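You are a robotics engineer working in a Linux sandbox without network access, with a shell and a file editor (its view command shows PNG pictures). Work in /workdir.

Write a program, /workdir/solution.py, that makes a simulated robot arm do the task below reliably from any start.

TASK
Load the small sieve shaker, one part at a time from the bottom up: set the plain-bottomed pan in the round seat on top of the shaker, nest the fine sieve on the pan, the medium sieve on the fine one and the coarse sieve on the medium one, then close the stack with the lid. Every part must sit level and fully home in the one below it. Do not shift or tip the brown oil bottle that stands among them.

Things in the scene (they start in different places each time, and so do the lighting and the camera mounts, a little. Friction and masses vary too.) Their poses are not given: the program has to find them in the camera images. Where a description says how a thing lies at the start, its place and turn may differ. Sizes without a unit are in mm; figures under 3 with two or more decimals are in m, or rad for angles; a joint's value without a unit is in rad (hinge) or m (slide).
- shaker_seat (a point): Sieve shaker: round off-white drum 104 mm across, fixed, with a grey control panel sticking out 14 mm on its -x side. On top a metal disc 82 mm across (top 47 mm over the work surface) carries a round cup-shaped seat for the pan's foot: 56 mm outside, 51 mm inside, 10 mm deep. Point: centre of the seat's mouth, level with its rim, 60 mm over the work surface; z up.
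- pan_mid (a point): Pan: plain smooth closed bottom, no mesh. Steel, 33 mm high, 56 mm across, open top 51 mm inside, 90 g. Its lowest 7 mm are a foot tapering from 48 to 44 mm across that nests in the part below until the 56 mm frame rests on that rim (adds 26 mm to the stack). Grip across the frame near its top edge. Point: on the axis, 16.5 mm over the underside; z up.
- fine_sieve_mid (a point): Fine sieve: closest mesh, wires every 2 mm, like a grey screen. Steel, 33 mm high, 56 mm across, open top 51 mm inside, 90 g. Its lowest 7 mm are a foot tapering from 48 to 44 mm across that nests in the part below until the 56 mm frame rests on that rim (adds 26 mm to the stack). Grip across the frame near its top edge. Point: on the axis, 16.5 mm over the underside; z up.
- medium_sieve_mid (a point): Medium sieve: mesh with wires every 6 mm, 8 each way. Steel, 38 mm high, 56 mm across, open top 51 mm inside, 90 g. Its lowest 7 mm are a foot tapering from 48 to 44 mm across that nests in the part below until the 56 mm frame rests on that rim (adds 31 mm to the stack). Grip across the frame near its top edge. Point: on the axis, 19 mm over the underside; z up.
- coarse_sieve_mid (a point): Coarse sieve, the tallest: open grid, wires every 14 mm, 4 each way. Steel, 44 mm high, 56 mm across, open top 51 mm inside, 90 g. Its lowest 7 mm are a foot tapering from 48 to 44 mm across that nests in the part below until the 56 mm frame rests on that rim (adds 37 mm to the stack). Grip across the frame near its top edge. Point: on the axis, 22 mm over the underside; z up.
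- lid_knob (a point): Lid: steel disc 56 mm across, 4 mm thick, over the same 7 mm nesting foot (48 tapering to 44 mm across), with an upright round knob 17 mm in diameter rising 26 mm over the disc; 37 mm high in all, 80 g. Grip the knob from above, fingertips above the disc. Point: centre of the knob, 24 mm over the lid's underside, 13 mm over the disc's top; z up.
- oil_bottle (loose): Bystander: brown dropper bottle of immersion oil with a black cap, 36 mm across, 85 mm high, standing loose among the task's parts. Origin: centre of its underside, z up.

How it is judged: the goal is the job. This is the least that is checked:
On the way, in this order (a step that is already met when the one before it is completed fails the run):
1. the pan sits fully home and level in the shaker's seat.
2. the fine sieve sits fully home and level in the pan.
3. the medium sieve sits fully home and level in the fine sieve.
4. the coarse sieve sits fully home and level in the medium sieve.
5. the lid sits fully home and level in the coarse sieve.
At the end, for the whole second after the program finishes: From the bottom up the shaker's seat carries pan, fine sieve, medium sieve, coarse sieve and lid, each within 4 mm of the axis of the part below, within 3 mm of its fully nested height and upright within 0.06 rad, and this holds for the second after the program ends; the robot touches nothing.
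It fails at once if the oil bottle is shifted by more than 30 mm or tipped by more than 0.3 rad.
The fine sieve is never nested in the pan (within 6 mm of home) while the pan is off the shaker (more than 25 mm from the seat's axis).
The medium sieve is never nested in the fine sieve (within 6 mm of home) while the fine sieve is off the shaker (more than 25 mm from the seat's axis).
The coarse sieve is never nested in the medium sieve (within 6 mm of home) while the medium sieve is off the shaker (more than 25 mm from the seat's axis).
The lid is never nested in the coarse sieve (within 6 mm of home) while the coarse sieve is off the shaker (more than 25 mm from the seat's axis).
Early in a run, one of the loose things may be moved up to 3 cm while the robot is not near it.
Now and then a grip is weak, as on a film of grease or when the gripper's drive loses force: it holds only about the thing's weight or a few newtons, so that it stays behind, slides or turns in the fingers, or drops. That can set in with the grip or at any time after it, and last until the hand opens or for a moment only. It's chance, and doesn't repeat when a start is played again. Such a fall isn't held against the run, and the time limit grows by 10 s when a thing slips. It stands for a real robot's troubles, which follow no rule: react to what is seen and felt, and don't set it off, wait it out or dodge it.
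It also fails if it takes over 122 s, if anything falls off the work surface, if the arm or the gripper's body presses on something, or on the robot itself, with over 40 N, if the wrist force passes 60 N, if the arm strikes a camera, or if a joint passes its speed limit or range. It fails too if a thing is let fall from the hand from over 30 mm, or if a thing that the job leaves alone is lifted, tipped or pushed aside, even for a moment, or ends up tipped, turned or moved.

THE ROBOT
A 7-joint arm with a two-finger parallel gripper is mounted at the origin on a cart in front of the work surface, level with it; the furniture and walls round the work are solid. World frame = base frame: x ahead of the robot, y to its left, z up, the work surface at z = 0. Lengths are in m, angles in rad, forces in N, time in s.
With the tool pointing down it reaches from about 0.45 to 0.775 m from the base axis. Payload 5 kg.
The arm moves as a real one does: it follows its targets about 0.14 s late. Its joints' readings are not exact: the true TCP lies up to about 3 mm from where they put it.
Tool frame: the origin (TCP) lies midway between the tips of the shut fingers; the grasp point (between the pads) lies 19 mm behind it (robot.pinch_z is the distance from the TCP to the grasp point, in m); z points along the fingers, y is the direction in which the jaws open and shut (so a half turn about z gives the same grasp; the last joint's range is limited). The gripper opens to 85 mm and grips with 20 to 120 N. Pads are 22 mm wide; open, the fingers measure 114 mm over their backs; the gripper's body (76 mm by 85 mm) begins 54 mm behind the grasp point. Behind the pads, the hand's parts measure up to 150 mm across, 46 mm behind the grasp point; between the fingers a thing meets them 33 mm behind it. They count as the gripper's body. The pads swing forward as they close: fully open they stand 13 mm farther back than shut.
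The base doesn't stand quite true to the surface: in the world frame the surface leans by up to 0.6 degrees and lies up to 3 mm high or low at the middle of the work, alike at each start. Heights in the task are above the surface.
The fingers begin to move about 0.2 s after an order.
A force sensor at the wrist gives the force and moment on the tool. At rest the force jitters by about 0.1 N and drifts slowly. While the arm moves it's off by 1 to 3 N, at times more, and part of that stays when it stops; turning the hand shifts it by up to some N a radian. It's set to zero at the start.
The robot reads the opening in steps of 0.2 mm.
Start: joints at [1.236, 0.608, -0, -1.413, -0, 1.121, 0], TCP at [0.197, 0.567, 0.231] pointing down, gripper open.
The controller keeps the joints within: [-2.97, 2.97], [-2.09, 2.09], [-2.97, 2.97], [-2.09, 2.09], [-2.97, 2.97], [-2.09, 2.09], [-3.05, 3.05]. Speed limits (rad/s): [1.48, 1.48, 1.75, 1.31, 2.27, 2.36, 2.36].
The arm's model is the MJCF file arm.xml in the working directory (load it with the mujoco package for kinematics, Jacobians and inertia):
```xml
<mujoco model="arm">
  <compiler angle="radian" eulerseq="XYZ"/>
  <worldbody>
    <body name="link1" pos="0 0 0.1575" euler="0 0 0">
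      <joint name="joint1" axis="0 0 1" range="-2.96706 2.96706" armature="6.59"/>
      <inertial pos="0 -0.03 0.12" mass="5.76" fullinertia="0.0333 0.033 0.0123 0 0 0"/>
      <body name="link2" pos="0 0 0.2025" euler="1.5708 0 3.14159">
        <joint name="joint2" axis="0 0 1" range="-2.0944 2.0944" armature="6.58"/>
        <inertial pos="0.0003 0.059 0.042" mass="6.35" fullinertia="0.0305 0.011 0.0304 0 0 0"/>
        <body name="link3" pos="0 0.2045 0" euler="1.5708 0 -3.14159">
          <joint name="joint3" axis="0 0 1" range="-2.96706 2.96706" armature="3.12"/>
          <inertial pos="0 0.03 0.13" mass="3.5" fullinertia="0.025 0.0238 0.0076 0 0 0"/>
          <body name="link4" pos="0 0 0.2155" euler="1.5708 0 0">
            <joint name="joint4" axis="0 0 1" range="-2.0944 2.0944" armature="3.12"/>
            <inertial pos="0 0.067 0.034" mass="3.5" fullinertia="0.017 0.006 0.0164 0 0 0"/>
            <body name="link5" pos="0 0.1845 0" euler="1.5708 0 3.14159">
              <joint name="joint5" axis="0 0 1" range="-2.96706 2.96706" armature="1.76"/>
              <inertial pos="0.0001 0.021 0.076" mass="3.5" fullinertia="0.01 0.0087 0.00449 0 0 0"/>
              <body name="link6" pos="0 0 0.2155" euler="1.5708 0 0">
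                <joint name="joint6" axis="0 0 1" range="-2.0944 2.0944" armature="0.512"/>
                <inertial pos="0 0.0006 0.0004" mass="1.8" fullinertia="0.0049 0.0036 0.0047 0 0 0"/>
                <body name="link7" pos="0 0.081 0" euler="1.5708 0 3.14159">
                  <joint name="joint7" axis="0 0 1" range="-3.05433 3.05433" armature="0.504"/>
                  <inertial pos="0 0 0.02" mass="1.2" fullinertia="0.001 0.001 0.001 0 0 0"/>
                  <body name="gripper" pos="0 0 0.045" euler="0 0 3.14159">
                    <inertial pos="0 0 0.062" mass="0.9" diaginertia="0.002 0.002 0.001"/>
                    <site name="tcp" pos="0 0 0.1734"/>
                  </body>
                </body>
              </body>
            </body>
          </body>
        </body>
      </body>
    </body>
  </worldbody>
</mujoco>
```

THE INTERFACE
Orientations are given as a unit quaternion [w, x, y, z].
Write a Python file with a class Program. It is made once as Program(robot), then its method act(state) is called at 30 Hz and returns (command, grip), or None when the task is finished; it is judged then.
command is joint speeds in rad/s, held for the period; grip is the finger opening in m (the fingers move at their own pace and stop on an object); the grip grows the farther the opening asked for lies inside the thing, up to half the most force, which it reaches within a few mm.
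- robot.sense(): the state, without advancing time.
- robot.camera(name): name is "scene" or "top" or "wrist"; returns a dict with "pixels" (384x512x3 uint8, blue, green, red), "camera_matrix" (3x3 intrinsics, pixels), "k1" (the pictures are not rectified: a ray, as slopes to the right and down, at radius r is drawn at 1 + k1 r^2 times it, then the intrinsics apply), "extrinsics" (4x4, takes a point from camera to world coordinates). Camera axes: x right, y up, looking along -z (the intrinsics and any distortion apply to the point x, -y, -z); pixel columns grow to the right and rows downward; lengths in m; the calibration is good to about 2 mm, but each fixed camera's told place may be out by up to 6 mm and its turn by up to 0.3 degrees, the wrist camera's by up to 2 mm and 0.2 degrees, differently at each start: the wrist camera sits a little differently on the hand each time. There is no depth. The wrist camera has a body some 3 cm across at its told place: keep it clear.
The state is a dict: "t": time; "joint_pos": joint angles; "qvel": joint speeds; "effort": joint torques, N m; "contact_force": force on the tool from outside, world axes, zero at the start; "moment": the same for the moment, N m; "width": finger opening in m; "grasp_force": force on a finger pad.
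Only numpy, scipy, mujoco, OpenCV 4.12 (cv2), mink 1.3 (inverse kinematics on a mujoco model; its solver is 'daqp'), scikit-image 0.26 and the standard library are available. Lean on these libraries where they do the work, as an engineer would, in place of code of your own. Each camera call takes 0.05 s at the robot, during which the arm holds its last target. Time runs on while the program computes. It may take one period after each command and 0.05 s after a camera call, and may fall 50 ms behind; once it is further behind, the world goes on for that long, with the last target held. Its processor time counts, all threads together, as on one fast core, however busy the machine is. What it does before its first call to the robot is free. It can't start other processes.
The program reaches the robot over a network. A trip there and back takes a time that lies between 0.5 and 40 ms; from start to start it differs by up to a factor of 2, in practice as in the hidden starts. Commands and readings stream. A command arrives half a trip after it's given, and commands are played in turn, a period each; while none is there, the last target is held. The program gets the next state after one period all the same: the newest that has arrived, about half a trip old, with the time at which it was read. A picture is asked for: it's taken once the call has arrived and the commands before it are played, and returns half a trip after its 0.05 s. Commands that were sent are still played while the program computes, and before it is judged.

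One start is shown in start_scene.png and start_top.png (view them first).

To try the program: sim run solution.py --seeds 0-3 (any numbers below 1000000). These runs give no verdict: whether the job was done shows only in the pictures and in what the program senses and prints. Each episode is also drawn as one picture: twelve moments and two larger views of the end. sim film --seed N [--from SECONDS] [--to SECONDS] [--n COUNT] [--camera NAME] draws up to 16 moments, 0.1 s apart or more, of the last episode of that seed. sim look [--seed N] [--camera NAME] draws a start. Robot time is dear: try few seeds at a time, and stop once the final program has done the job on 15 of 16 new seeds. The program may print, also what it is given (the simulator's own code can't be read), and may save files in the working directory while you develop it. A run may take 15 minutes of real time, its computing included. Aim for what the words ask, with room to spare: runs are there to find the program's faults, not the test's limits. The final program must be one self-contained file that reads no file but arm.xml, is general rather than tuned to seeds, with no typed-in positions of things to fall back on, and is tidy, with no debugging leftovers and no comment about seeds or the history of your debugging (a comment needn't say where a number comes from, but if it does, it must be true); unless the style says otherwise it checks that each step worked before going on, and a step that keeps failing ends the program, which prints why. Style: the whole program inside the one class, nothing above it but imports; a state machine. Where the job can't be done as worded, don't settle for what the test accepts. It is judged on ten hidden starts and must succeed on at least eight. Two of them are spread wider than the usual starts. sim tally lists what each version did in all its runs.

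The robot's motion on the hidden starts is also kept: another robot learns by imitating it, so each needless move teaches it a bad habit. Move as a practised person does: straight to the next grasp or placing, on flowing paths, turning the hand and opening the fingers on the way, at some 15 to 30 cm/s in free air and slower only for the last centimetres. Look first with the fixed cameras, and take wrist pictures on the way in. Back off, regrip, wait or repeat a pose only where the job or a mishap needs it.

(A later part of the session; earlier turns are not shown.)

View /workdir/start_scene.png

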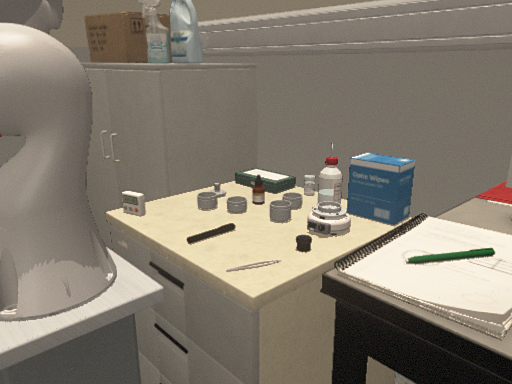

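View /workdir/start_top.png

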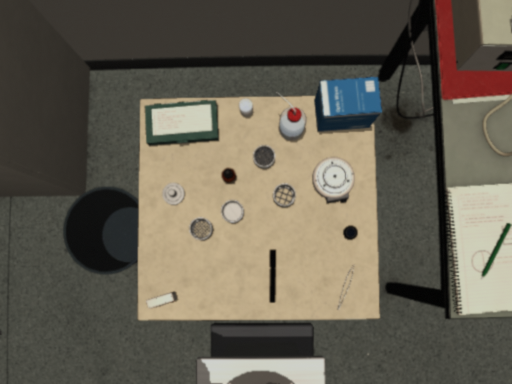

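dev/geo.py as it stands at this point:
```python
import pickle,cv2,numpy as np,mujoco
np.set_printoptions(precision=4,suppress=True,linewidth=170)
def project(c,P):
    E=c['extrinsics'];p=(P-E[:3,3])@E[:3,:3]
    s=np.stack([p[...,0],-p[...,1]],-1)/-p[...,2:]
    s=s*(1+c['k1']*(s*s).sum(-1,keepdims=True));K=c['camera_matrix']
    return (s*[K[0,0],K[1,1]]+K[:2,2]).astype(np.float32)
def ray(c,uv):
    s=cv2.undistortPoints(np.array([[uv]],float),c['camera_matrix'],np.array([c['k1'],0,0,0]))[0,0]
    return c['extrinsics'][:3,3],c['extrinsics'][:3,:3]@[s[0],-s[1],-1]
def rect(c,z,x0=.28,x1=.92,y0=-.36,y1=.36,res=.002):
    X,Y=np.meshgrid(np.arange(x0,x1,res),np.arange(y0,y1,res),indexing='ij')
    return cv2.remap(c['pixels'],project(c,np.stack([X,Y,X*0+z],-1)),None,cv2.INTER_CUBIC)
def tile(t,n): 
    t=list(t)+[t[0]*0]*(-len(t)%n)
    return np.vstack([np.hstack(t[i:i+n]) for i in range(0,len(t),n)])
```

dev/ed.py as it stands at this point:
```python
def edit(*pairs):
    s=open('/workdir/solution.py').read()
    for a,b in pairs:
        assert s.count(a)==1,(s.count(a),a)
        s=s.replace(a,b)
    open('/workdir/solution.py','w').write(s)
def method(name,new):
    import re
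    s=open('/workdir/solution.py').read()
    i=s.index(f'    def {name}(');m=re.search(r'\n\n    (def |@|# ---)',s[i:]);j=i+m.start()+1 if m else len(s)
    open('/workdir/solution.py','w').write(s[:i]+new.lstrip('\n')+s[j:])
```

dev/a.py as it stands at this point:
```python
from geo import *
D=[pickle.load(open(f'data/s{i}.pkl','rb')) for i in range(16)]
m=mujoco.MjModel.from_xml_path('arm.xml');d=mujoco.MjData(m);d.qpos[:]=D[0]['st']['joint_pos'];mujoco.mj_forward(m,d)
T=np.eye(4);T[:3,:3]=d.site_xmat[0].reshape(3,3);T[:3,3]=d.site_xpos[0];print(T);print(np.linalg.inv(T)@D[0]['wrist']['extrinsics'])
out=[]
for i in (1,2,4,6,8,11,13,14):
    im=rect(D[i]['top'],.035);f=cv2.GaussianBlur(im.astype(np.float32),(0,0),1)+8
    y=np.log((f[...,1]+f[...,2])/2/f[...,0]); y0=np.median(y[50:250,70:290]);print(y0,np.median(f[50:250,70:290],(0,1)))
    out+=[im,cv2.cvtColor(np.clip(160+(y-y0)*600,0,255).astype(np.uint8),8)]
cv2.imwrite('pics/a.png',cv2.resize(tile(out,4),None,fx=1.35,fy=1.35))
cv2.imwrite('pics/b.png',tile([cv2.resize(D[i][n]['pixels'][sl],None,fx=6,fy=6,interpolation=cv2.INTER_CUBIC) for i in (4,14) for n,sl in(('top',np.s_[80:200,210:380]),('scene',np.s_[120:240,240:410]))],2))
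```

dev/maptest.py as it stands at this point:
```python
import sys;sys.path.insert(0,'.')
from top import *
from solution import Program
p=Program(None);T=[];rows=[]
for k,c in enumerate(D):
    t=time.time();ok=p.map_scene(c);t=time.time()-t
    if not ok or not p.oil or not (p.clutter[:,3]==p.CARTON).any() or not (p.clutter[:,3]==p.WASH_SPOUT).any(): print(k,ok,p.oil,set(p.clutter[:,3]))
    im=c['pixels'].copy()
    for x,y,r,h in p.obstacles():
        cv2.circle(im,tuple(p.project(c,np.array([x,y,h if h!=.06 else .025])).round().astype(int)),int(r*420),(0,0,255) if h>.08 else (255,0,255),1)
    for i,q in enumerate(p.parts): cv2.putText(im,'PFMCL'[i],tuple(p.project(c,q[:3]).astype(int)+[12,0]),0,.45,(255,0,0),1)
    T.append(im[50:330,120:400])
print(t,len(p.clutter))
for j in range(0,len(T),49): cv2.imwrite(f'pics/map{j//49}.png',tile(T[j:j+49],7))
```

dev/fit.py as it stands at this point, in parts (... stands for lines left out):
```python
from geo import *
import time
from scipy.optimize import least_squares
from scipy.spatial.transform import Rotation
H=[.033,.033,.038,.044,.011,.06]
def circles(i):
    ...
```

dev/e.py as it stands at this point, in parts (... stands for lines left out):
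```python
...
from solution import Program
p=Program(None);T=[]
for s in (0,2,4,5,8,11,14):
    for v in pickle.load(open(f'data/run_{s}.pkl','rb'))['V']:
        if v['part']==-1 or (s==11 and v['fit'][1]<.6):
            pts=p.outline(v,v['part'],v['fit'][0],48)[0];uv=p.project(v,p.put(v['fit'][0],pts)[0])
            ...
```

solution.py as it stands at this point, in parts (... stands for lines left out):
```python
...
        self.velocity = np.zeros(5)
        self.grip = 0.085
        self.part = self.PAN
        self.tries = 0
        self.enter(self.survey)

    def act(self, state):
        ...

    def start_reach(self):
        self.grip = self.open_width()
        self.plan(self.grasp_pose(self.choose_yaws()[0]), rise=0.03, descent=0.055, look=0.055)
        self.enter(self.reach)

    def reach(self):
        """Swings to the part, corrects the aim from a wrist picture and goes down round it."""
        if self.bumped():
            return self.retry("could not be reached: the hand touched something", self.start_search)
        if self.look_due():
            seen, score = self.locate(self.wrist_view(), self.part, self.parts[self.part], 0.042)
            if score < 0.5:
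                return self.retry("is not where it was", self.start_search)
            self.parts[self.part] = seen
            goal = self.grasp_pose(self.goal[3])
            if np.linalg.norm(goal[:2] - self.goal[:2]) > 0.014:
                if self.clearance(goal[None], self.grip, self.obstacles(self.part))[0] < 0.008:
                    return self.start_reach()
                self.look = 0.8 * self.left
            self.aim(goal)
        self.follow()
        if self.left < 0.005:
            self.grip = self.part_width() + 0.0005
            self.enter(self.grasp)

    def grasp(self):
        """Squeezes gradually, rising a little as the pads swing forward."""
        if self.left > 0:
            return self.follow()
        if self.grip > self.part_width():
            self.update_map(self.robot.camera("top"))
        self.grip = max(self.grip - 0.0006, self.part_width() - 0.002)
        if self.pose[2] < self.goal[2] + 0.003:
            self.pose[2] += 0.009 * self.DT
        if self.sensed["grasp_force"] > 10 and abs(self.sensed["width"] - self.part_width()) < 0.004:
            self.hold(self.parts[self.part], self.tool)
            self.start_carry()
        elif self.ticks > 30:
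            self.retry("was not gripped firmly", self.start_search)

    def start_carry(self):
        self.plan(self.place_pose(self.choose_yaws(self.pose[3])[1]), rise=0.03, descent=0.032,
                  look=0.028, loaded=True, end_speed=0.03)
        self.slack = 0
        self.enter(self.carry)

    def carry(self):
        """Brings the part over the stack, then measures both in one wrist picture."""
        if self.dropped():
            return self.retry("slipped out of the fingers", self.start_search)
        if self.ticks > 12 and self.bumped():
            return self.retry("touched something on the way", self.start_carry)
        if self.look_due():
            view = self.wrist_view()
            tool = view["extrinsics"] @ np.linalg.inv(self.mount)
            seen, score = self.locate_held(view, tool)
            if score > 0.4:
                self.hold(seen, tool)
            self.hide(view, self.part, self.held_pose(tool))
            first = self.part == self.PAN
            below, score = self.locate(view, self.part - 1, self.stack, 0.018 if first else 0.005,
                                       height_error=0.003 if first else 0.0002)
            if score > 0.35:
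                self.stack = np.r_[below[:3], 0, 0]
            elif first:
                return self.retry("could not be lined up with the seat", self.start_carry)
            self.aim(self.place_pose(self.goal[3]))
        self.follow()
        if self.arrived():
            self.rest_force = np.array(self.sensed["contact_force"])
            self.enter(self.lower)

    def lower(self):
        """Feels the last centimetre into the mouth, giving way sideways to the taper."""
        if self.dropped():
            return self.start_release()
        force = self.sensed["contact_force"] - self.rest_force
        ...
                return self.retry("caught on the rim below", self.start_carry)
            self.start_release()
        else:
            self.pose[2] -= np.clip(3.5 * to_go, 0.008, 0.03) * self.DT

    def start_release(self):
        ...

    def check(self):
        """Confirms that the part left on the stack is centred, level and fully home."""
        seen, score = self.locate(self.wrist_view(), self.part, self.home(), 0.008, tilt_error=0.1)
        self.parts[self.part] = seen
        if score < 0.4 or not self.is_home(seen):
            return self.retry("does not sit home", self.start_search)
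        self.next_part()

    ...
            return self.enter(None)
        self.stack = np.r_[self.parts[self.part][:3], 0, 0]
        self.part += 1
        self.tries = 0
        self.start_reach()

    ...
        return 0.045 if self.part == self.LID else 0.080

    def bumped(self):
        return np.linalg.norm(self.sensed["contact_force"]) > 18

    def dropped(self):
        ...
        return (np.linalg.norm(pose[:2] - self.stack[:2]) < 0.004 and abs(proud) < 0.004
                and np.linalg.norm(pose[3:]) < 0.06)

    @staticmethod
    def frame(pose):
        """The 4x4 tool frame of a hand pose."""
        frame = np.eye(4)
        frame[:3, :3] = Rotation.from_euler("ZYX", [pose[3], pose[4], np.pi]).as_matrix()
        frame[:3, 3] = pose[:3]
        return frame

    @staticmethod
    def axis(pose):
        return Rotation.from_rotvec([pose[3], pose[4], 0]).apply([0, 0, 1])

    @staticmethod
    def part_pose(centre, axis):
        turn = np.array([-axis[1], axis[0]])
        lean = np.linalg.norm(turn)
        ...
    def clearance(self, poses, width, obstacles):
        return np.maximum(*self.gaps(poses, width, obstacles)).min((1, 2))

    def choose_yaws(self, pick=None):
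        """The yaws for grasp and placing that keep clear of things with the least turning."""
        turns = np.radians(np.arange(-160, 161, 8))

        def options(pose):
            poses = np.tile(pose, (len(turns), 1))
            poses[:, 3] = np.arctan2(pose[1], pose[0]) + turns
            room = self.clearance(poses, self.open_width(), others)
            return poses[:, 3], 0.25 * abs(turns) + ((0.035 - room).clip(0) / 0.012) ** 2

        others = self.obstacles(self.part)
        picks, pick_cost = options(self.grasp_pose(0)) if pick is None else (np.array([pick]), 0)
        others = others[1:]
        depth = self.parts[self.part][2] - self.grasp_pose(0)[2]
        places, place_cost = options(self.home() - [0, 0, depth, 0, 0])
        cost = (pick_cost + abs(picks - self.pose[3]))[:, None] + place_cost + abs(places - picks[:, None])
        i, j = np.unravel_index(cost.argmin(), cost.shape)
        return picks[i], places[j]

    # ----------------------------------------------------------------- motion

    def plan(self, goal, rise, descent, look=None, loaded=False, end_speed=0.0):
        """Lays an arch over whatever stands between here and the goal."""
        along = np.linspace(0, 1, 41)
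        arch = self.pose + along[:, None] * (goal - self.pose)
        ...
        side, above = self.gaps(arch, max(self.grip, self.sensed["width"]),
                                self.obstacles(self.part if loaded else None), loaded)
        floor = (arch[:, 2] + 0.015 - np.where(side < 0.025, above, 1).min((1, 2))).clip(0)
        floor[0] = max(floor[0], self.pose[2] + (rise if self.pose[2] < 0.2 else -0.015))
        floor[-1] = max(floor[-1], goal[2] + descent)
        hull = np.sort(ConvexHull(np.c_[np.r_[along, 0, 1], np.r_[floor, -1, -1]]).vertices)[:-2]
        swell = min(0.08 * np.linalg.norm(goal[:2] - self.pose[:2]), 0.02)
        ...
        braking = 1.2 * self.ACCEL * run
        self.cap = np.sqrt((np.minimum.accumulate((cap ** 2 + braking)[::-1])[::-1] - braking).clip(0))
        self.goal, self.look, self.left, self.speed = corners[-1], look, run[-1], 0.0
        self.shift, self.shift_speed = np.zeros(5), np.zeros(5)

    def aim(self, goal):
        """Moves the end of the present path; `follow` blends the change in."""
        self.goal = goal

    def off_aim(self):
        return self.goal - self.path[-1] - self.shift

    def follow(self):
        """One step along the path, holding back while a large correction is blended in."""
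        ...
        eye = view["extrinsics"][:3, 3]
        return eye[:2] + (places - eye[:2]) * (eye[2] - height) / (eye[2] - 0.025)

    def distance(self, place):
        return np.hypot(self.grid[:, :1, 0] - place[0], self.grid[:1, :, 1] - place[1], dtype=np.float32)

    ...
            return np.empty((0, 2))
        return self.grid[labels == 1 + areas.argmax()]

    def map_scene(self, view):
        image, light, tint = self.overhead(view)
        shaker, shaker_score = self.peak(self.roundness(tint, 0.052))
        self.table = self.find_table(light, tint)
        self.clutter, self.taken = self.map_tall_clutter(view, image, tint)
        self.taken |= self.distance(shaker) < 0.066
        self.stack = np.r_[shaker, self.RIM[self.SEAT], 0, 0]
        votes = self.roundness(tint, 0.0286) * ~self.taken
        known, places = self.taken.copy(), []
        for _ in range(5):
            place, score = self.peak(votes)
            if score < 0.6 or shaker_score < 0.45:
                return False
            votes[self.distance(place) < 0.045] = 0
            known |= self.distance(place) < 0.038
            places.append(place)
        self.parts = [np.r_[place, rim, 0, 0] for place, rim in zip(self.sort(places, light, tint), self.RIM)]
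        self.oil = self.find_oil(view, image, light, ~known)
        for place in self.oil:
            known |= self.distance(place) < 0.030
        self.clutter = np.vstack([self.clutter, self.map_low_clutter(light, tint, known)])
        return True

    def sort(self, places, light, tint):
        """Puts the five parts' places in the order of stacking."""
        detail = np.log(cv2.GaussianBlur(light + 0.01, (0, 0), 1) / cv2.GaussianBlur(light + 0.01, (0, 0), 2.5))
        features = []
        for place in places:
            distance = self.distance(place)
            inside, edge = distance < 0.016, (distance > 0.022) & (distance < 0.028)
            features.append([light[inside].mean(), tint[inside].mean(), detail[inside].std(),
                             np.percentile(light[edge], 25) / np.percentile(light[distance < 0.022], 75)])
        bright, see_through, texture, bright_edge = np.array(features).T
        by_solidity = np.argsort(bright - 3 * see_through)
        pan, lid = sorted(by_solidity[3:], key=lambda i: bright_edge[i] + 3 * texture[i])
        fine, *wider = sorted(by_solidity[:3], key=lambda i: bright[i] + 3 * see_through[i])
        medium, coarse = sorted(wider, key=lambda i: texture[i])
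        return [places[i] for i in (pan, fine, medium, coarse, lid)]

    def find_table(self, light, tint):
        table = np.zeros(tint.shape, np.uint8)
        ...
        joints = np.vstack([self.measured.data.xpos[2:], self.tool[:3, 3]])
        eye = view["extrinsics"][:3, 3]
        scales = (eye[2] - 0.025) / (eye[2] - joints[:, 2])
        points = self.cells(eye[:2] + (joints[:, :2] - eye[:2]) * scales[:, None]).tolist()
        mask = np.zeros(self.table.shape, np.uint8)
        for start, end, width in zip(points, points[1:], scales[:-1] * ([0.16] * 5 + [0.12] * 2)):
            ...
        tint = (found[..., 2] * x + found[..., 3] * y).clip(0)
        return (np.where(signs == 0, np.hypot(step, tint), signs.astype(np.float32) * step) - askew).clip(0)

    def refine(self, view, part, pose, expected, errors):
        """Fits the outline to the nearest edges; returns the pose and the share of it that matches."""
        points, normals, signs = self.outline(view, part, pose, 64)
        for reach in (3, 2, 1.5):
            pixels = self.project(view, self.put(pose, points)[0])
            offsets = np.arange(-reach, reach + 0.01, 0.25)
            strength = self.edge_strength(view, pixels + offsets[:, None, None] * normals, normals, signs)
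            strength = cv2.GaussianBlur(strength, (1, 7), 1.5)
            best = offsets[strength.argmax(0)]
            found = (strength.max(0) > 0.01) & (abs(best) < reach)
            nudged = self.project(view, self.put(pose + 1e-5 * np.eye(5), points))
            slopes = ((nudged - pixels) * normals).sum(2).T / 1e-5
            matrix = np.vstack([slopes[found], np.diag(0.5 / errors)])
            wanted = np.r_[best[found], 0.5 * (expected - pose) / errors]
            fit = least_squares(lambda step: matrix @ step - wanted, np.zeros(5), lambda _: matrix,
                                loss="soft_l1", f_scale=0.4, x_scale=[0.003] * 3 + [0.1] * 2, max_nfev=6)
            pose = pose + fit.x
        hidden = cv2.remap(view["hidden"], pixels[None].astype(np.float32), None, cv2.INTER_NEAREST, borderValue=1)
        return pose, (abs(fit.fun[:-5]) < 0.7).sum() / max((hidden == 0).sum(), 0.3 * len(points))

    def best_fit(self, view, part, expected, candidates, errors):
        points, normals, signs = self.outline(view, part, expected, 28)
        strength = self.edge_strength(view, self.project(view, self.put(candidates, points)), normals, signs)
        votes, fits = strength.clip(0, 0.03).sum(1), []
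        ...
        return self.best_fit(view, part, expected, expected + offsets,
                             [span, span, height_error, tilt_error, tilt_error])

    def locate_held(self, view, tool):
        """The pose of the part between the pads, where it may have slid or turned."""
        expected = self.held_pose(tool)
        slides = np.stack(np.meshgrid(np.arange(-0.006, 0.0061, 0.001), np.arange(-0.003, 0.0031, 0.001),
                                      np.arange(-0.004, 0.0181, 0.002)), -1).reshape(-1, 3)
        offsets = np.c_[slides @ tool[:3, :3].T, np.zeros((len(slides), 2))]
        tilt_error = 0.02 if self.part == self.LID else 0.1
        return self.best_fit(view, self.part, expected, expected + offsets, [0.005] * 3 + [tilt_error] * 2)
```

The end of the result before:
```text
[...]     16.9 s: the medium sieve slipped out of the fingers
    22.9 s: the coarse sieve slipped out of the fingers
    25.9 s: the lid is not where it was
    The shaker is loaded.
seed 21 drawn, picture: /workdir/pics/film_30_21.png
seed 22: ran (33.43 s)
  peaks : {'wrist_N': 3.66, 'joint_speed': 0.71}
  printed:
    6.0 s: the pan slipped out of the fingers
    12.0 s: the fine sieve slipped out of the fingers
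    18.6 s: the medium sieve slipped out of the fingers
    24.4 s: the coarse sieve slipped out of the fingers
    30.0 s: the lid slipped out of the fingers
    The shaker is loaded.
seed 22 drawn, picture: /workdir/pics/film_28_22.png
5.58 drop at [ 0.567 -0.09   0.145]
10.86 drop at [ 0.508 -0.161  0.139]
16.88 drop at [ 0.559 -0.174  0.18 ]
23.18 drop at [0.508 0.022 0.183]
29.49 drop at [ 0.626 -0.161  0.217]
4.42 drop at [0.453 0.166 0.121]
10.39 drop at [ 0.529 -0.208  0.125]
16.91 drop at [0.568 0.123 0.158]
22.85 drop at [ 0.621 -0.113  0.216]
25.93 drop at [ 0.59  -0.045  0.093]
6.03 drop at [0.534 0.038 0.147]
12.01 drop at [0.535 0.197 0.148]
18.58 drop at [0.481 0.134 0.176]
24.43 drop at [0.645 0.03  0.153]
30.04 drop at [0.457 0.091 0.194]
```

```bash
cd /workdir; mkdir -p data/drop; cp data/run_2[012].pkl data/drop; cat > dev/f.py <<'E'
from geo import *
T=[]
for s in (20,21,22):
    d=pickle.load(open(f'data/drop/run_{s}.pkl','rb'))
    T+=[v['pixels'] for v in d['V'] if v['state']=='waiting2']+[cv2.resize(d['T'][-1]['pixels'][80:305,110:410],(512,384))]
cv2.imwrite('pics/a.png',tile(T,4))
E
python dev/f.py
```

View /workdir/pics/a.png

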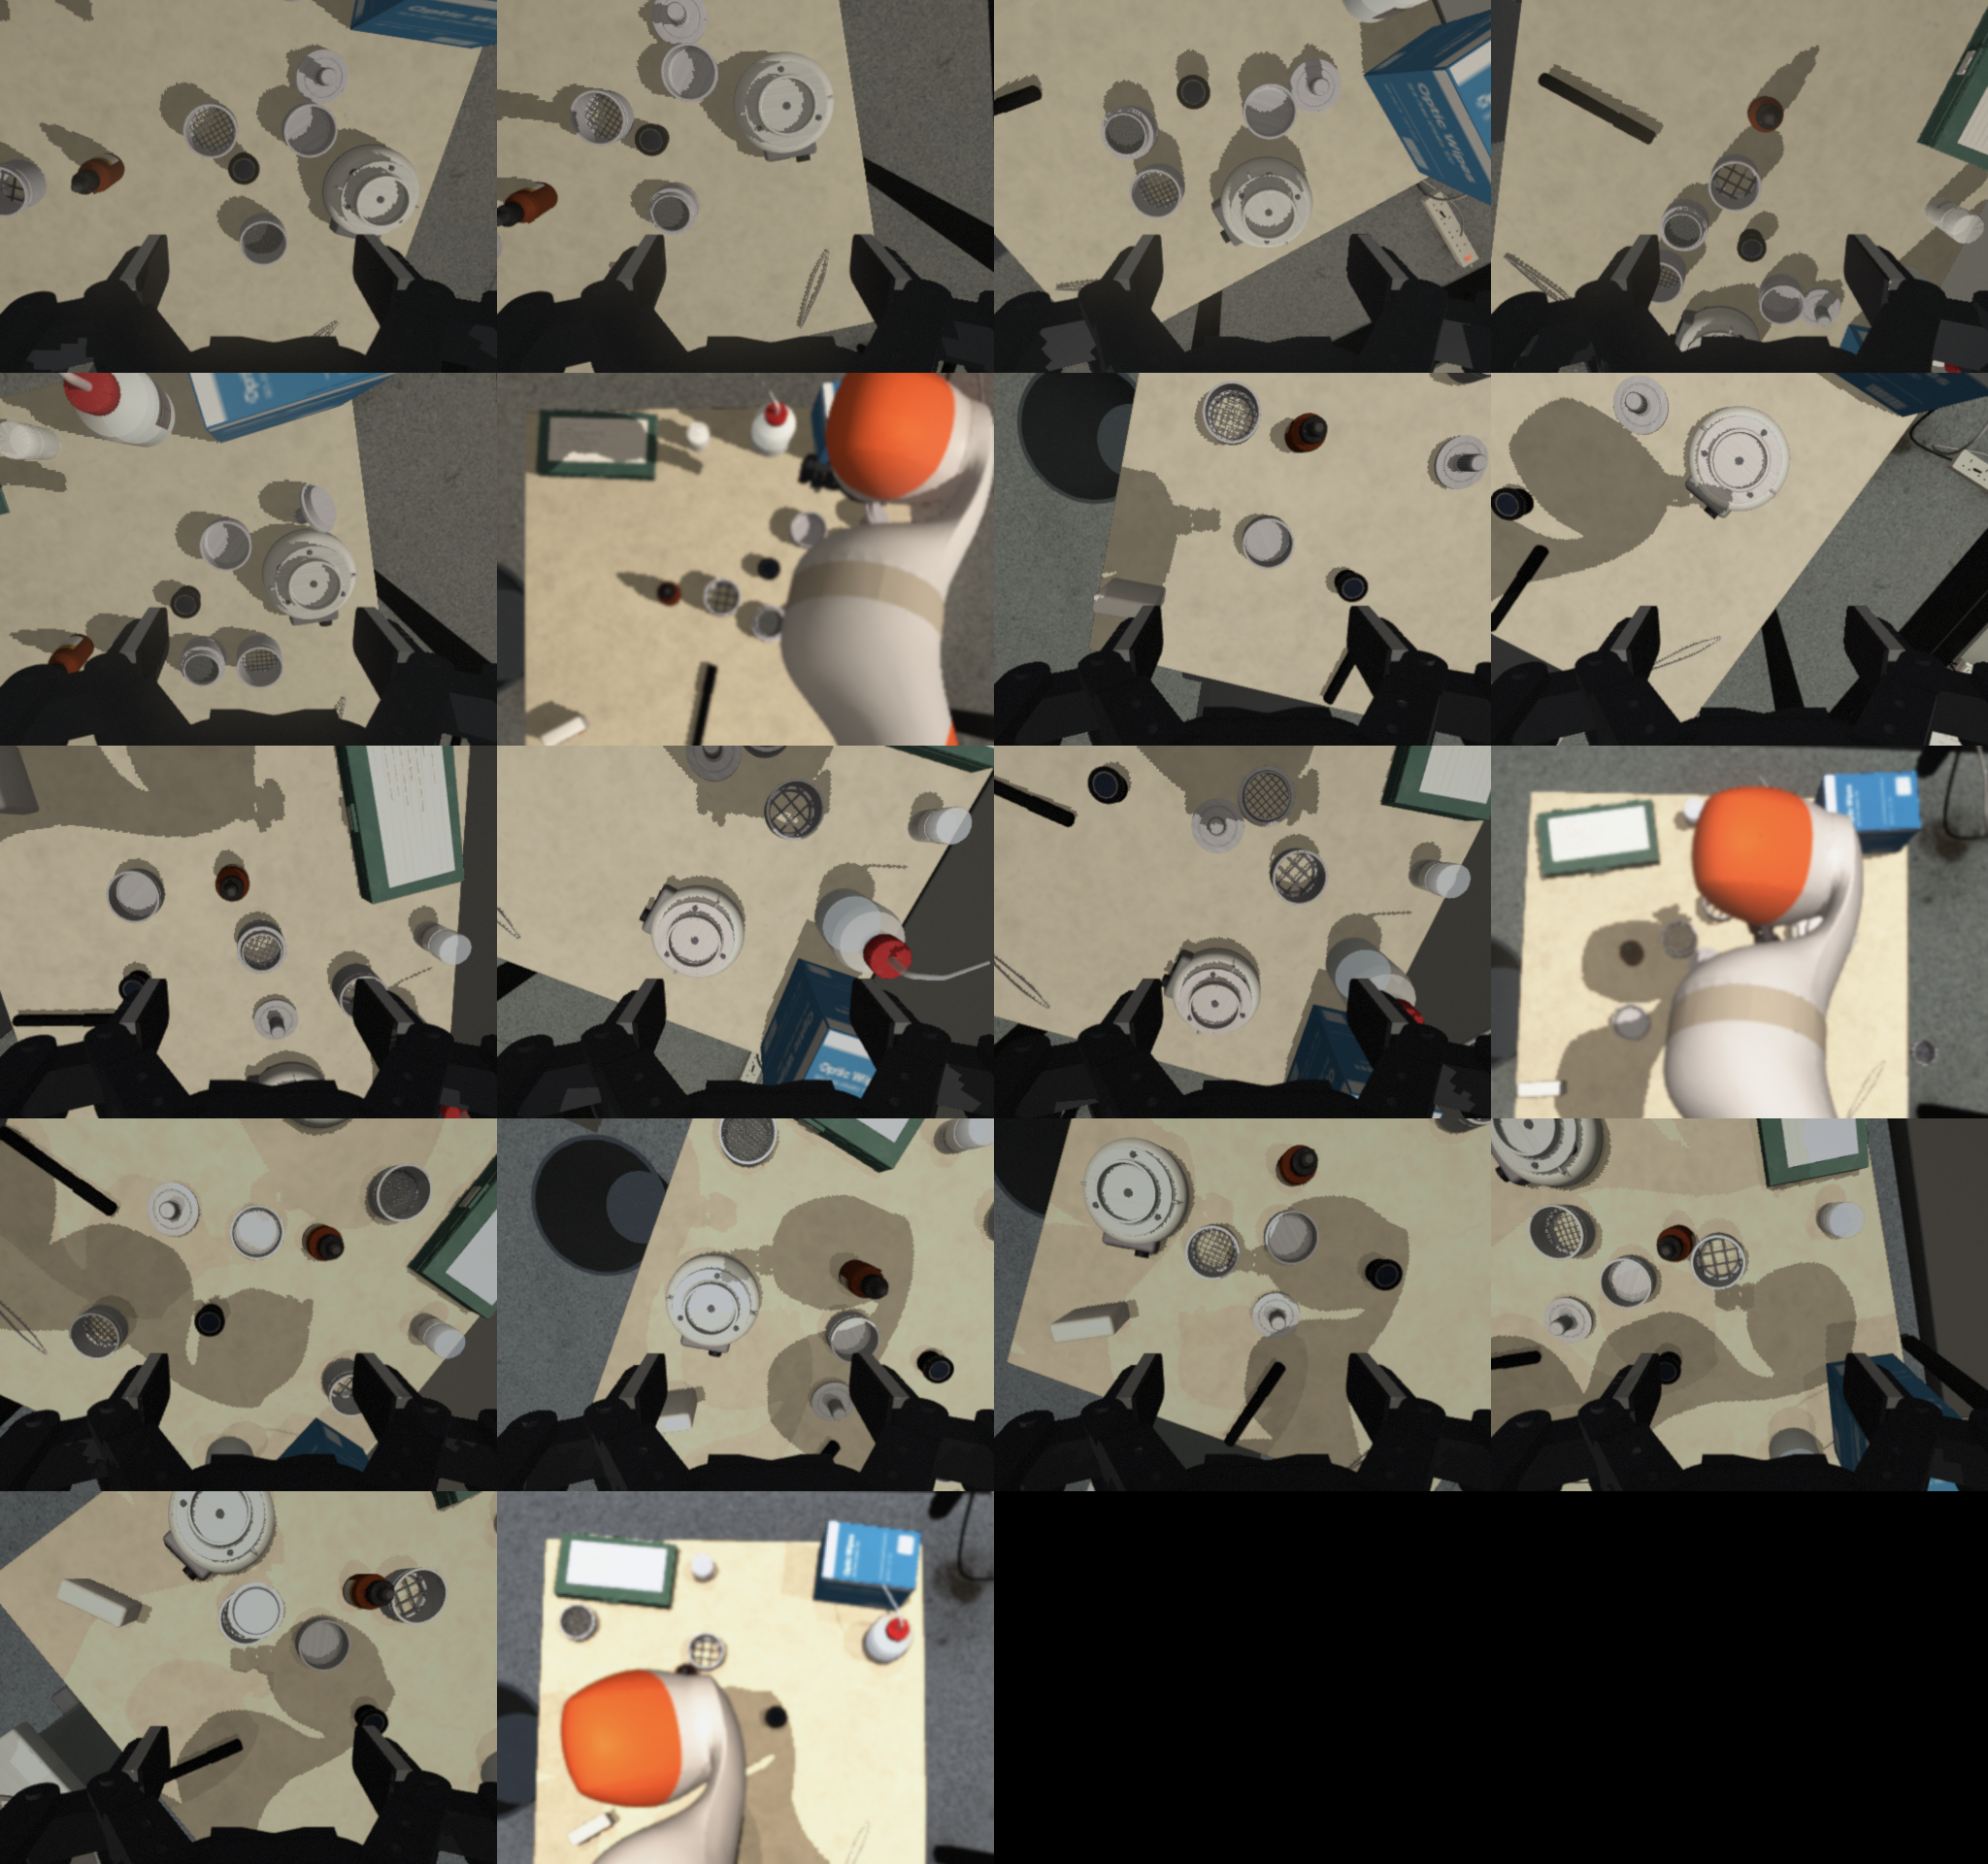

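```bash
cd /workdir/dev; python - <<'E'
from ed import *
method('refine','''
    def refine(self, view, part, pose, expected, errors):
        """Fits the outline to the nearest edges; returns the pose and the share of it that matches."""
        points, normals, signs = self.outline(view, part, pose, 64)
        for reach in (4, 3, 2, 1.5):
            pixels = self.project(view, self.put(pose, points)[0])
            offsets = np.arange(-reach, reach + 0.01, 0.25)
            strength = self.edge_strength(view, pixels + offsets[:, None, None] * normals, normals, signs)
            strength = cv2.GaussianBlur(strength, (1, 7), 1.5)
            best = misfit = offsets[strength.argmax(0)]
            found = (strength.max(0) > 0.008) & (abs(best) < reach)
            nudged = self.project(view, self.put(pose + 1e-5 * np.eye(5), points))
            slopes = ((nudged - pixels) * normals).sum(2).T / 1e-5
            for tolerance in (reach / 2, 0.6, 0.5):
                weights = found / np.hypot(1, misfit / tolerance)
                step = np.linalg.lstsq(np.vstack([slopes * weights[:, None], np.diag(1 / errors)]),
                                       np.r_[best * weights, (expected - pose) / errors], rcond=None)[0]
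                misfit = best - slopes @ step
            pose = pose + step
        hidden = cv2.remap(view["hidden"], pixels[None].astype(np.float32), None, cv2.INTER_NEAREST, borderValue=1)
        return pose, (found & (abs(misfit) < 0.7)).sum() / max((hidden == 0).sum(), 0.3 * len(points))
''')
method('best_fit','''
    def best_fit(self, view, part, expected, offsets, errors):
        """Refines the most promising of the given offsets from the expected pose."""
        points, normals, signs = self.outline(view, part, expected, 32)
        pixels = self.project(view, self.put(expected, points) + offsets[:, None])
        votes, fits = self.edge_strength(view, pixels, normals, signs).clip(0, 0.02).sum(1), []
        for _ in range(6):
            offset = offsets[votes.argmax()]
            votes[np.linalg.norm(offsets - offset, axis=1) < 0.002] = 0
            fits.append(self.refine(view, part, expected + [*offset, 0, 0], expected, np.array(errors)))
        return max(fits, key=lambda fit: fit[1])

    @staticmethod
    def lattice(*steps):
        return np.stack(np.meshgrid(*steps), -1).reshape(-1, 3)
''')
method('locate','''
    def locate(self, view, part, expected, span, height_error=0.008, tilt_error=0.01):
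        """The part's pose within `span` sideways of the expected one, and how well it matches."""
        steps = np.linspace(-span, span, min(round(span / 0.0005) + 1, 61))
        return self.best_fit(view, part, expected, self.lattice(steps, steps, 0),
                             [span, span, height_error, tilt_error, tilt_error])

    def locate_fallen(self, view):
        """Like `locate` for the present part, which may now lean or lie upside down."""
        centre = self.parts[self.part][:2]
        level = self.home()[2] if self.on_stack(centre) else self.RIM[self.part] + self.surface
        guesses = [[level, 0, 0], [level + self.FOOT, 0, 0]]
        for lean, count in ((0.2, 6), (0.5, 10)):
            guesses += [[level + 0.015 * lean, *(lean * way[:2])] for way in self.circle(count)]
        if self.part != self.LID:
            guesses.append([level - self.RIM[self.part], np.pi, 0])
        fits = [self.locate(view, self.part, np.r_[centre, guess], 0.042, tilt_error=0.1) for guess in guesses]
        return max(fits, key=lambda fit: fit[1] - 0.3 * np.linalg.norm(self.axis(fit[0])[:2]))
''')
method('locate_held','''
    def locate_held(self, view, tool):
        """The pose of the part between the pads, where it may have slid or turned."""
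        expected = self.held_pose(tool)
        slides = self.lattice(np.arange(-6, 7), np.arange(-3, 4), np.arange(-4, 19, 2)) / 1000 @ tool[:3, :3].T
        errors = [0.01] * 3 + [self.tilt_error()] * 2
        fits = []
        for turn in (0, 0.2, -0.2, 0.4, -0.4):
            axis = Rotation.from_rotvec(turn * tool[:3, 1]).apply(self.axis(expected))
            fits.append(self.best_fit(view, self.part, self.part_pose(expected[:3], axis), slides, errors))
            if fits[0][1] > (0.5 if self.part == self.LID else 0.7):
                break
        return max(fits, key=lambda fit: fit[1])

    def tilt_error(self):
        """How far a fit may tilt the part; the lid's single edge tells its tilt only roughly."""
        return 0.025 if self.part == self.LID else 0.1
''')
method('reach','''
    def reach(self):
        """Swings to the part, corrects the aim from a wrist picture and goes down round it."""
        if self.bumped():
            return self.retry("could not be reached: the hand touched something", self.look_again)
        if self.look_due():
            view, expected = self.wrist_view(), self.parts[self.part]
            seen, score = self.locate(view, self.part, expected, 0.042)
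            if self.fallen or score < 0.5:
                seen, score = self.locate_fallen(view)
            if score < 0.45:
                return self.retry("is not where it was expected", self.start_search)
            if self.axis(seen)[2] < 0.7:
                return self.retry("lies overturned and cannot be picked up from above", self.look_again)
            self.parts[self.part] = seen
            if self.is_home(seen):
                return self.next_part()
            goal = self.grasp_pose(self.goal[3])
            if np.linalg.norm((seen - expected) * [1, 1, 1, 0.15, 0.15]) > 0.018:
                if self.awkwardness(np.array([goal]), self.axis(seen))[0] > 4:
                    return self.start_reach()
                self.look = 0.8 * self.left
            self.goal = goal
        self.follow()
        if self.left < 0.005:
            self.grip = self.part_width() + 0.0005
            self.enter(self.grasp)
''')
method('start_carry','''
    def start_carry(self):
        look = 0.042 if self.part == self.PAN else 0.028
        self.plan(self.place_pose(self.choose_yaws(self.pose[3])[1]), look, loaded=True, end_speed=0.03)
        self.slack, self.firmest = 0, 0
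        self.enter(self.carry)
''')
method('carry','''
    def carry(self):
        """Brings the part over the stack, then measures both in one wrist picture."""
        if not self.keep_hold():
            return self.retry("slipped out of the fingers", self.after_slip)
        if self.bumped():
            return self.retry("touched something on the way", self.start_carry)
        if self.look_due():
            view = self.wrist_view()
            tool = view["extrinsics"] @ np.linalg.inv(self.mount)
            seen, score = self.locate_held(view, tool)
            if score > 0.4:
                self.hold(seen, tool)
            self.hide(view, self.part, self.held_pose(tool))
            if self.part == self.PAN:
                self.stack[2] = self.RIM[self.SEAT] + self.surface
                below, score = self.locate(view, self.SEAT, self.stack, 0.022, height_error=0.003)
            else:
                below, score = self.locate(view, self.part - 1, self.stack, 0.007, height_error=0.0003)
            if score > 0.38:
                self.stack = np.r_[below[:3], 0, 0]
            elif self.part == self.PAN:
                return self.retry("could not be lined up with the seat", self.start_carry)
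            self.goal = self.place_pose(self.goal[3])
        self.follow()
        if self.arrived():
            self.rest_force = np.array(self.sensed["contact_force"])
            self.enter(self.lower)
''')
method('start_search','''
    def look_again(self):
        """Rises and comes down on the part afresh, however it now lies."""
        self.fallen = True
        self.start_reach()

    def after_slip(self):
        """Looks for a lost part where it left the fingers, or from overhead if it fell far."""
        place, height = self.last_held[:2], self.last_held[2] - self.RIM[self.part]
        if self.on_stack(place):
            self.parts[self.part] = self.home()
        elif height < 0.06:
            self.parts[self.part] = self.standing(self.part, place)
        else:
            return self.start_search()
        self.look_again()

    def start_search(self):
        self.grip = self.open_width()
        bearing = np.arctan2(self.pose[1], self.pose[0])
        aside = np.copysign(0.68, bearing)
        self.plan(np.array([0.55 * np.cos(aside), 0.55 * np.sin(aside), 0.26, self.pose[3] + aside - bearing, 0]))
        self.enter(self.search)

    def search(self):
        """Swings out of the top camera's way and finds the remaining parts anew."""
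        self.follow()
        if self.arrived():
            if self.map_parts(self.robot.camera("top")):
                self.look_again()
            else:
                self.parts[self.part] = self.home()
                self.retry("is not to be seen standing on the table", self.look_again)
''')
method('dropped','''
    def keep_hold(self):
        """Squeezes harder when the grip is felt to weaken; False once the fingers are empty."""
        force = self.sensed["grasp_force"]
        empty = force < 0.2 and self.sensed["width"] < self.part_width() - 0.001
        self.slack = self.slack + 1 if empty else 0
        self.firmest = max(self.firmest, force)
        if force < 0.7 * self.firmest:
            self.grip = self.part_width() - 0.003
        if not empty:
            self.last_held = self.held_pose(self.tool)
        return self.slack < 3

    def standing(self, part, place):
        return np.r_[place, self.RIM[part] + self.surface, 0, 0]

    def on_stack(self, place):
        return np.linalg.norm(place[:2] - self.stack[:2]) < 0.04
''')
method('grasp_pose','''
    def grasp_depth(self):
        return -0.005 if self.part == self.LID else 0.022

    def grasp_pose(self, yaw):
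        pose = self.parts[self.part]
        axis = self.axis(pose) if np.linalg.norm(pose[3:]) > 0.08 else np.array([0, 0, 1])
        pitch = np.arctan2(axis[0] * np.cos(yaw) + axis[1] * np.sin(yaw), axis[2])
        return np.r_[pose[:3] - self.grasp_depth() * axis, yaw, pitch]
''')
method('clearance','''
    def awkwardness(self, poses, axis):
        """A cost for hand poses at one place: too close to things, or askew to a leaning part."""
        others = self.obstacles(self.part)
        others = others[np.linalg.norm(others[:, :2] - poses[0, :2], axis=1) > 0.025]
        room = np.maximum(*self.gaps(poses, self.open_width(), others)).min((1, 2))
        askew = abs(axis[1] * np.cos(poses[:, 3]) - axis[0] * np.sin(poses[:, 3]))
        return ((0.035 - room).clip(0) / 0.012) ** 2 + ((askew - 0.04).clip(0) / 0.03) ** 2
''')
method('choose_yaws','''
    def choose_yaws(self, pick=None):
        """The yaws for grasp and placing that keep clear of things with the least turning."""
        turns = np.radians(np.arange(-160, 161, 8))
        pose = self.parts[self.part]
        picks, pick_cost = np.array([pick]), 0
        if pick is None:
            picks = np.arctan2(pose[1], pose[0]) + turns
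            grasps = np.array([self.grasp_pose(yaw) for yaw in picks])
            pick_cost = self.awkwardness(grasps, self.axis(pose)) + 0.25 * abs(turns)
        places = np.arctan2(self.stack[1], self.stack[0]) + turns
        placings = np.array([self.home() + [0, 0, -self.grasp_depth(), yaw, 0] for yaw in places])
        place_cost = self.awkwardness(placings, [0, 0, 1]) + 0.25 * abs(turns)
        cost = (pick_cost + abs(picks - self.pose[3]))[:, None] + place_cost + abs(places - picks[:, None])
        i, j = np.unravel_index(cost.argmin(), cost.shape)
        return picks[i], places[j]
''')
method('map_scene','''
    def map_scene(self, view):
        """Maps the table, the shaker, the parts and the bystanders; False if any part is missing."""
        image, light, tint = self.overhead(view)
        shaker, score = self.peak(self.roundness(tint, 0.052))
        self.stack = self.standing(self.SEAT, shaker)
        self.table = self.find_table(light, tint)
        self.clutter, self.taken = self.map_tall_clutter(view, image, tint)
        self.taken |= self.distance(shaker) < 0.066
        if score < 0.45 or not self.map_parts(view):
            return False
        known = self.taken.copy()
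        for place in self.parts + self.oil:
            known |= self.distance(place) < 0.036
        self.clutter = np.vstack([self.clutter, self.map_low_clutter(light, tint, known)])
        return True

    def map_parts(self, view):
        """Finds the oil bottle and the parts still to be stacked; False if one is missing."""
        image, light, tint = self.overhead(view)
        votes = self.roundness(tint, 0.0286)
        free, places = ~self.taken, []
        free &= self.distance(self.on_map(view, self.stack[:3])) > 0.04
        for _ in self.parts[self.part:]:
            place, score = self.peak(votes * free)
            if score < 0.6:
                return False
            free &= self.distance(place) > 0.042
            places.append(place)
        for part, place in enumerate(self.sort(places, light, tint), self.part):
            self.parts[part] = self.standing(part, place)
        self.oil = self.find_oil(view, image, light, free) or self.oil
        return True
''')
edit(('''        pan, lid = sorted(by_solidity[3:], key=lambda i: bright_edge[i] + 3 * texture[i])
        fine, *wider = sorted(by_solidity[:3], key=lambda i: bright[i] + 3 * see_through[i])
        medium, coarse = sorted(wider, key=lambda i: texture[i])
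        return [places[i] for i in (pan, fine, medium, coarse, lid)]
''','''        count = min(len(places) - 1, 3)
        *pan, lid = sorted(by_solidity[count:], key=lambda i: bright_edge[i] + 3 * texture[i])
        sieves = sorted(by_solidity[:count], key=lambda i: bright[i] + 3 * see_through[i])
        sieves[-2:] = sorted(sieves[-2:], key=lambda i: texture[i])
        return [places[i] for i in (*pan, *sieves, lid)]
'''),("the five parts' places","the remaining parts' places"),
("from scipy.optimize import least_squares\n",""),
('''    def aim(self, goal):
        """Moves the end of the present path; `follow` blends the change in."""
        self.goal = goal

    def off_aim(self):
''','''    def off_aim(self):
        """How much of a change of the goal is still to be blended into the path."""
'''),
("[0]), rise=0.03, descent=0.055, look=0.055)","[0]), look=0.055)"),
("def plan(self, goal, rise, descent, look=None,","def plan(self, goal, look=None,"),
('"""Lays an arch over whatever stands between here and the goal."""','"""Lays an arch over whatever stands in the way; a picture is due `look` above the goal."""'),
("(rise if self.pose[2] < 0.2 else -0.015)","(0.025 if self.pose[2] < 0.2 else -0.015)"),
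("goal[2] + descent)","goal[2] + (look + 0.003 if look else -0.015))"),
("self.shift, self.shift_speed = np.zeros(5), np.zeros(5)","self.shift, self.shift_speed = np.zeros(5), self.velocity * [1, 1, 0, 1, 1]"),
('''        self.tries = 0
        self.enter(self.survey)''','''        self.parts, self.oil = [None] * 5, []
        self.surface = 0.0
        self.tries, self.fallen = 0, False
        self.enter(self.survey)'''),
('''        self.tries = 0
        self.start_reach()''','''        self.tries, self.fallen = 0, False
        self.start_reach()'''),
('''            self.hold(self.parts[self.part], self.tool)
''','''            self.last_held = self.parts[self.part]
            self.hold(self.last_held, self.tool)
            if not self.fallen:
                self.surface = self.last_held[2] - self.RIM[self.part]
'''),
('"was not gripped firmly", self.start_search','"was not gripped firmly", self.look_again'),
('''        if self.dropped():
            return self.start_release()''','''        if not self.keep_hold():
            return self.start_release()'''),
("            self.pose[2] -= np.clip(3.5 * to_go, 0.008, 0.03) * self.DT","            doubt = 0.0015 if self.part == self.PAN else 0\n            self.pose[2] -= np.clip(3.5 * (to_go - doubt), 0.007, 0.03) * self.DT"),
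('''0.008, tilt_error=0.1)
        self.parts[self.part] = seen
        if score < 0.4 or not self.is_home(seen):
            return self.retry("does not sit home", self.start_search)''','''0.008, tilt_error=self.tilt_error())
        self.parts[self.part] = seen
        if score < 0.45 or not self.is_home(seen):
            return self.retry("does not sit home", self.look_again)'''),
('return np.linalg.norm(self.sensed["contact_force"]) > 18','return self.ticks > 12 and np.linalg.norm(self.sensed["contact_force"]) > 18'),
('''    def distance(self, place):''','''    @staticmethod
    def on_map(view, points):
        """Where points in space show on the map."""
        eye = view["extrinsics"][:3, 3]
        return eye[:2] + (points[..., :2] - eye[:2]) * (eye[2] - 0.025) / (eye[2] - points[..., 2:])

    def distance(self, place):'''),
("self.cells(eye[:2] + (joints[:, :2] - eye[:2]) * scales[:, None])","self.cells(self.on_map(view, joints))"),
)
E
cd ..; cat > dev/refit.py <<'E'
import sys;sys.path.insert(0,'.')
from geo import *
from solution import Program
import time
p=Program(None);R={}
for s in sys.argv[1:]:
    V=pickle.load(open(f'data/run_{s}.pkl','rb'))['V']
    for k,v in enumerate(V):
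        t=time.time();p.with_edges(v);p.part=v['cur'];key=(v['state'],'below' if v['part']!=v['cur'] else 'lid' if v['part']==4 else 'ring')
        if v['part']!=v['cur']:
            p.hide(v,v['cur'],V[k-1]['fit'][0])
            if v['part']==-1:
                e=v['exp'].copy();e[2]=V[0]['fit'][0][2]+.027;r=p.locate(v,-1,e,.022,.003);c=[u for u in V if u['state']=='check'][0]['fit'][0]-[0,0,.026,0,0]
                print(s,'seat',((r[0]-c)[:3]*1e3).round(1),round(r[1],2),round((e[2]-c[2])*1e3,1));continue
            r=p.locate(v,v['part'],v['exp'],.007,.0003)
        elif v['state']=='reach': r=p.locate(v,v['part'],v['exp'],.042)
        else: r=p.locate(v,v['part'],v['exp'],.008,tilt_error=p.tilt_error())
        R.setdefault(key,[]).append([*abs(r[0]-v['fit'][0])[:3]*1e3,np.linalg.norm(r[0][3:]),r[1],time.time()-t])
for k,r in R.items(): print(k,np.max(r,0).round(3),np.min(r,0)[4].round(2))
E
python dev/refit.py 0 2 4 5 8 11 14; python dev/maptest.py
cat > dev/g.py <<'E'
import sys;sys.path.insert(0,'.')
from geo import *
from solution import Program
import time
p=Program(None);p.stack=np.zeros(5);p.surface=-.003
for s,k,part,uv in ((20,0,0,(318,134)),(20,1,1,(182,214)),(20,2,1,(140,135)),(20,2,2,(168,198)),(21,2,2,(268,207)),(20,4,4,(326,140)),(22,3,3,(234,146)),(22,0,4,(179,93))):
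    v=[v for v in pickle.load(open(f'data/drop/run_{s}.pkl','rb'))['V'] if v['state']=='waiting2'][k]
    o,d=ray(v,uv);p.part=part;p.parts[part]=np.r_[o+d*(.02-o[2])/d[2],0,0];t=time.time();r=p.locate_fallen(p.with_edges(v));print(s,k,part,r,time.time()-t)
E
python dev/g.py
```

```text
0 seat [-0.1  0.5 -1.8] 0.6 2.3
0 seat [-0.   0.4 -0.4] 0.6 2.3
2 seat [-0.1  0.1 -0.5] 0.65 0.5
4 seat [-0.  -0.  -0.7] 0.68 1.2
5 seat [-0.1  0.5  0.7] 0.59 1.8
8 seat [ 0.1  0.3 -0.8] 0.79 2.7
11 seat [-0.6 -0.  -1.3] 0.74 0.4
11 seat [-0.   0.2 -2.3] 0.71 0.4
14 seat [ 0.2  0.1 -0.3] 0.49 -1.8
('reach', 'ring') [0.057 0.029 0.088 0.013 0.98  0.043] 0.56
('carry', 'ring') [0.04  0.039 0.093 0.017 0.922 0.015] 0.75
('check', 'ring') [0.077 0.054 0.189 0.025 0.94  0.015] 0.8
('carry', 'below') [0.522 0.387 0.152 0.017 0.928 0.016] 0.55
('reach', 'lid') [0.1   0.05  0.215 0.005 0.891 0.019] 0.72
('carry', 'lid') [0.055 0.124 0.266 0.021 0.8   0.012] 0.57
('check', 'lid') [0.346 0.164 0.491 0.012 0.938 0.012] 0.66
0.053548336029052734 281
20 0 0 (array([ 0.6037, -0.1313,  0.0253, -0.1273,  0.0479]), np.float64(0.7058823529411765)) 0.4546322822570801
20 1 1 (array([ 0.465 , -0.0672,  0.0234,  0.0088,  0.0242]), np.float64(0.5286624203821656)) 0.48760223388671875
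20 2 1 (array([ 0.4663, -0.0693,  0.0239,  0.0226,  0.03  ]), np.float64(0.5192307692307693)) 0.49358654022216797
20 2 2 (array([ 0.456 , -0.1391,  0.0336,  0.0068,  0.0178]), np.float64(0.6987179487179487)) 0.4885249137878418
21 2 2 (array([0.5743, 0.0499, 0.022 , 0.0559, 0.0054]), np.float64(0.6645161290322581)) 0.45572757720947266
20 4 4 (array([ 0.6226, -0.2374,  0.0121,  0.5665,  0.3453]), np.float64(0.546875)) 0.25271153450012207
22 3 3 (array([0.6258, 0.0446, 0.0378, 0.0082, 0.0011]), np.float64(0.6987179487179487)) 0.4996633529663086
22 0 4 (array([ 0.4327,  0.0246,  0.0036,  0.0172, -0.0048]), np.float64(1.0)) 0.25250697135925293
```

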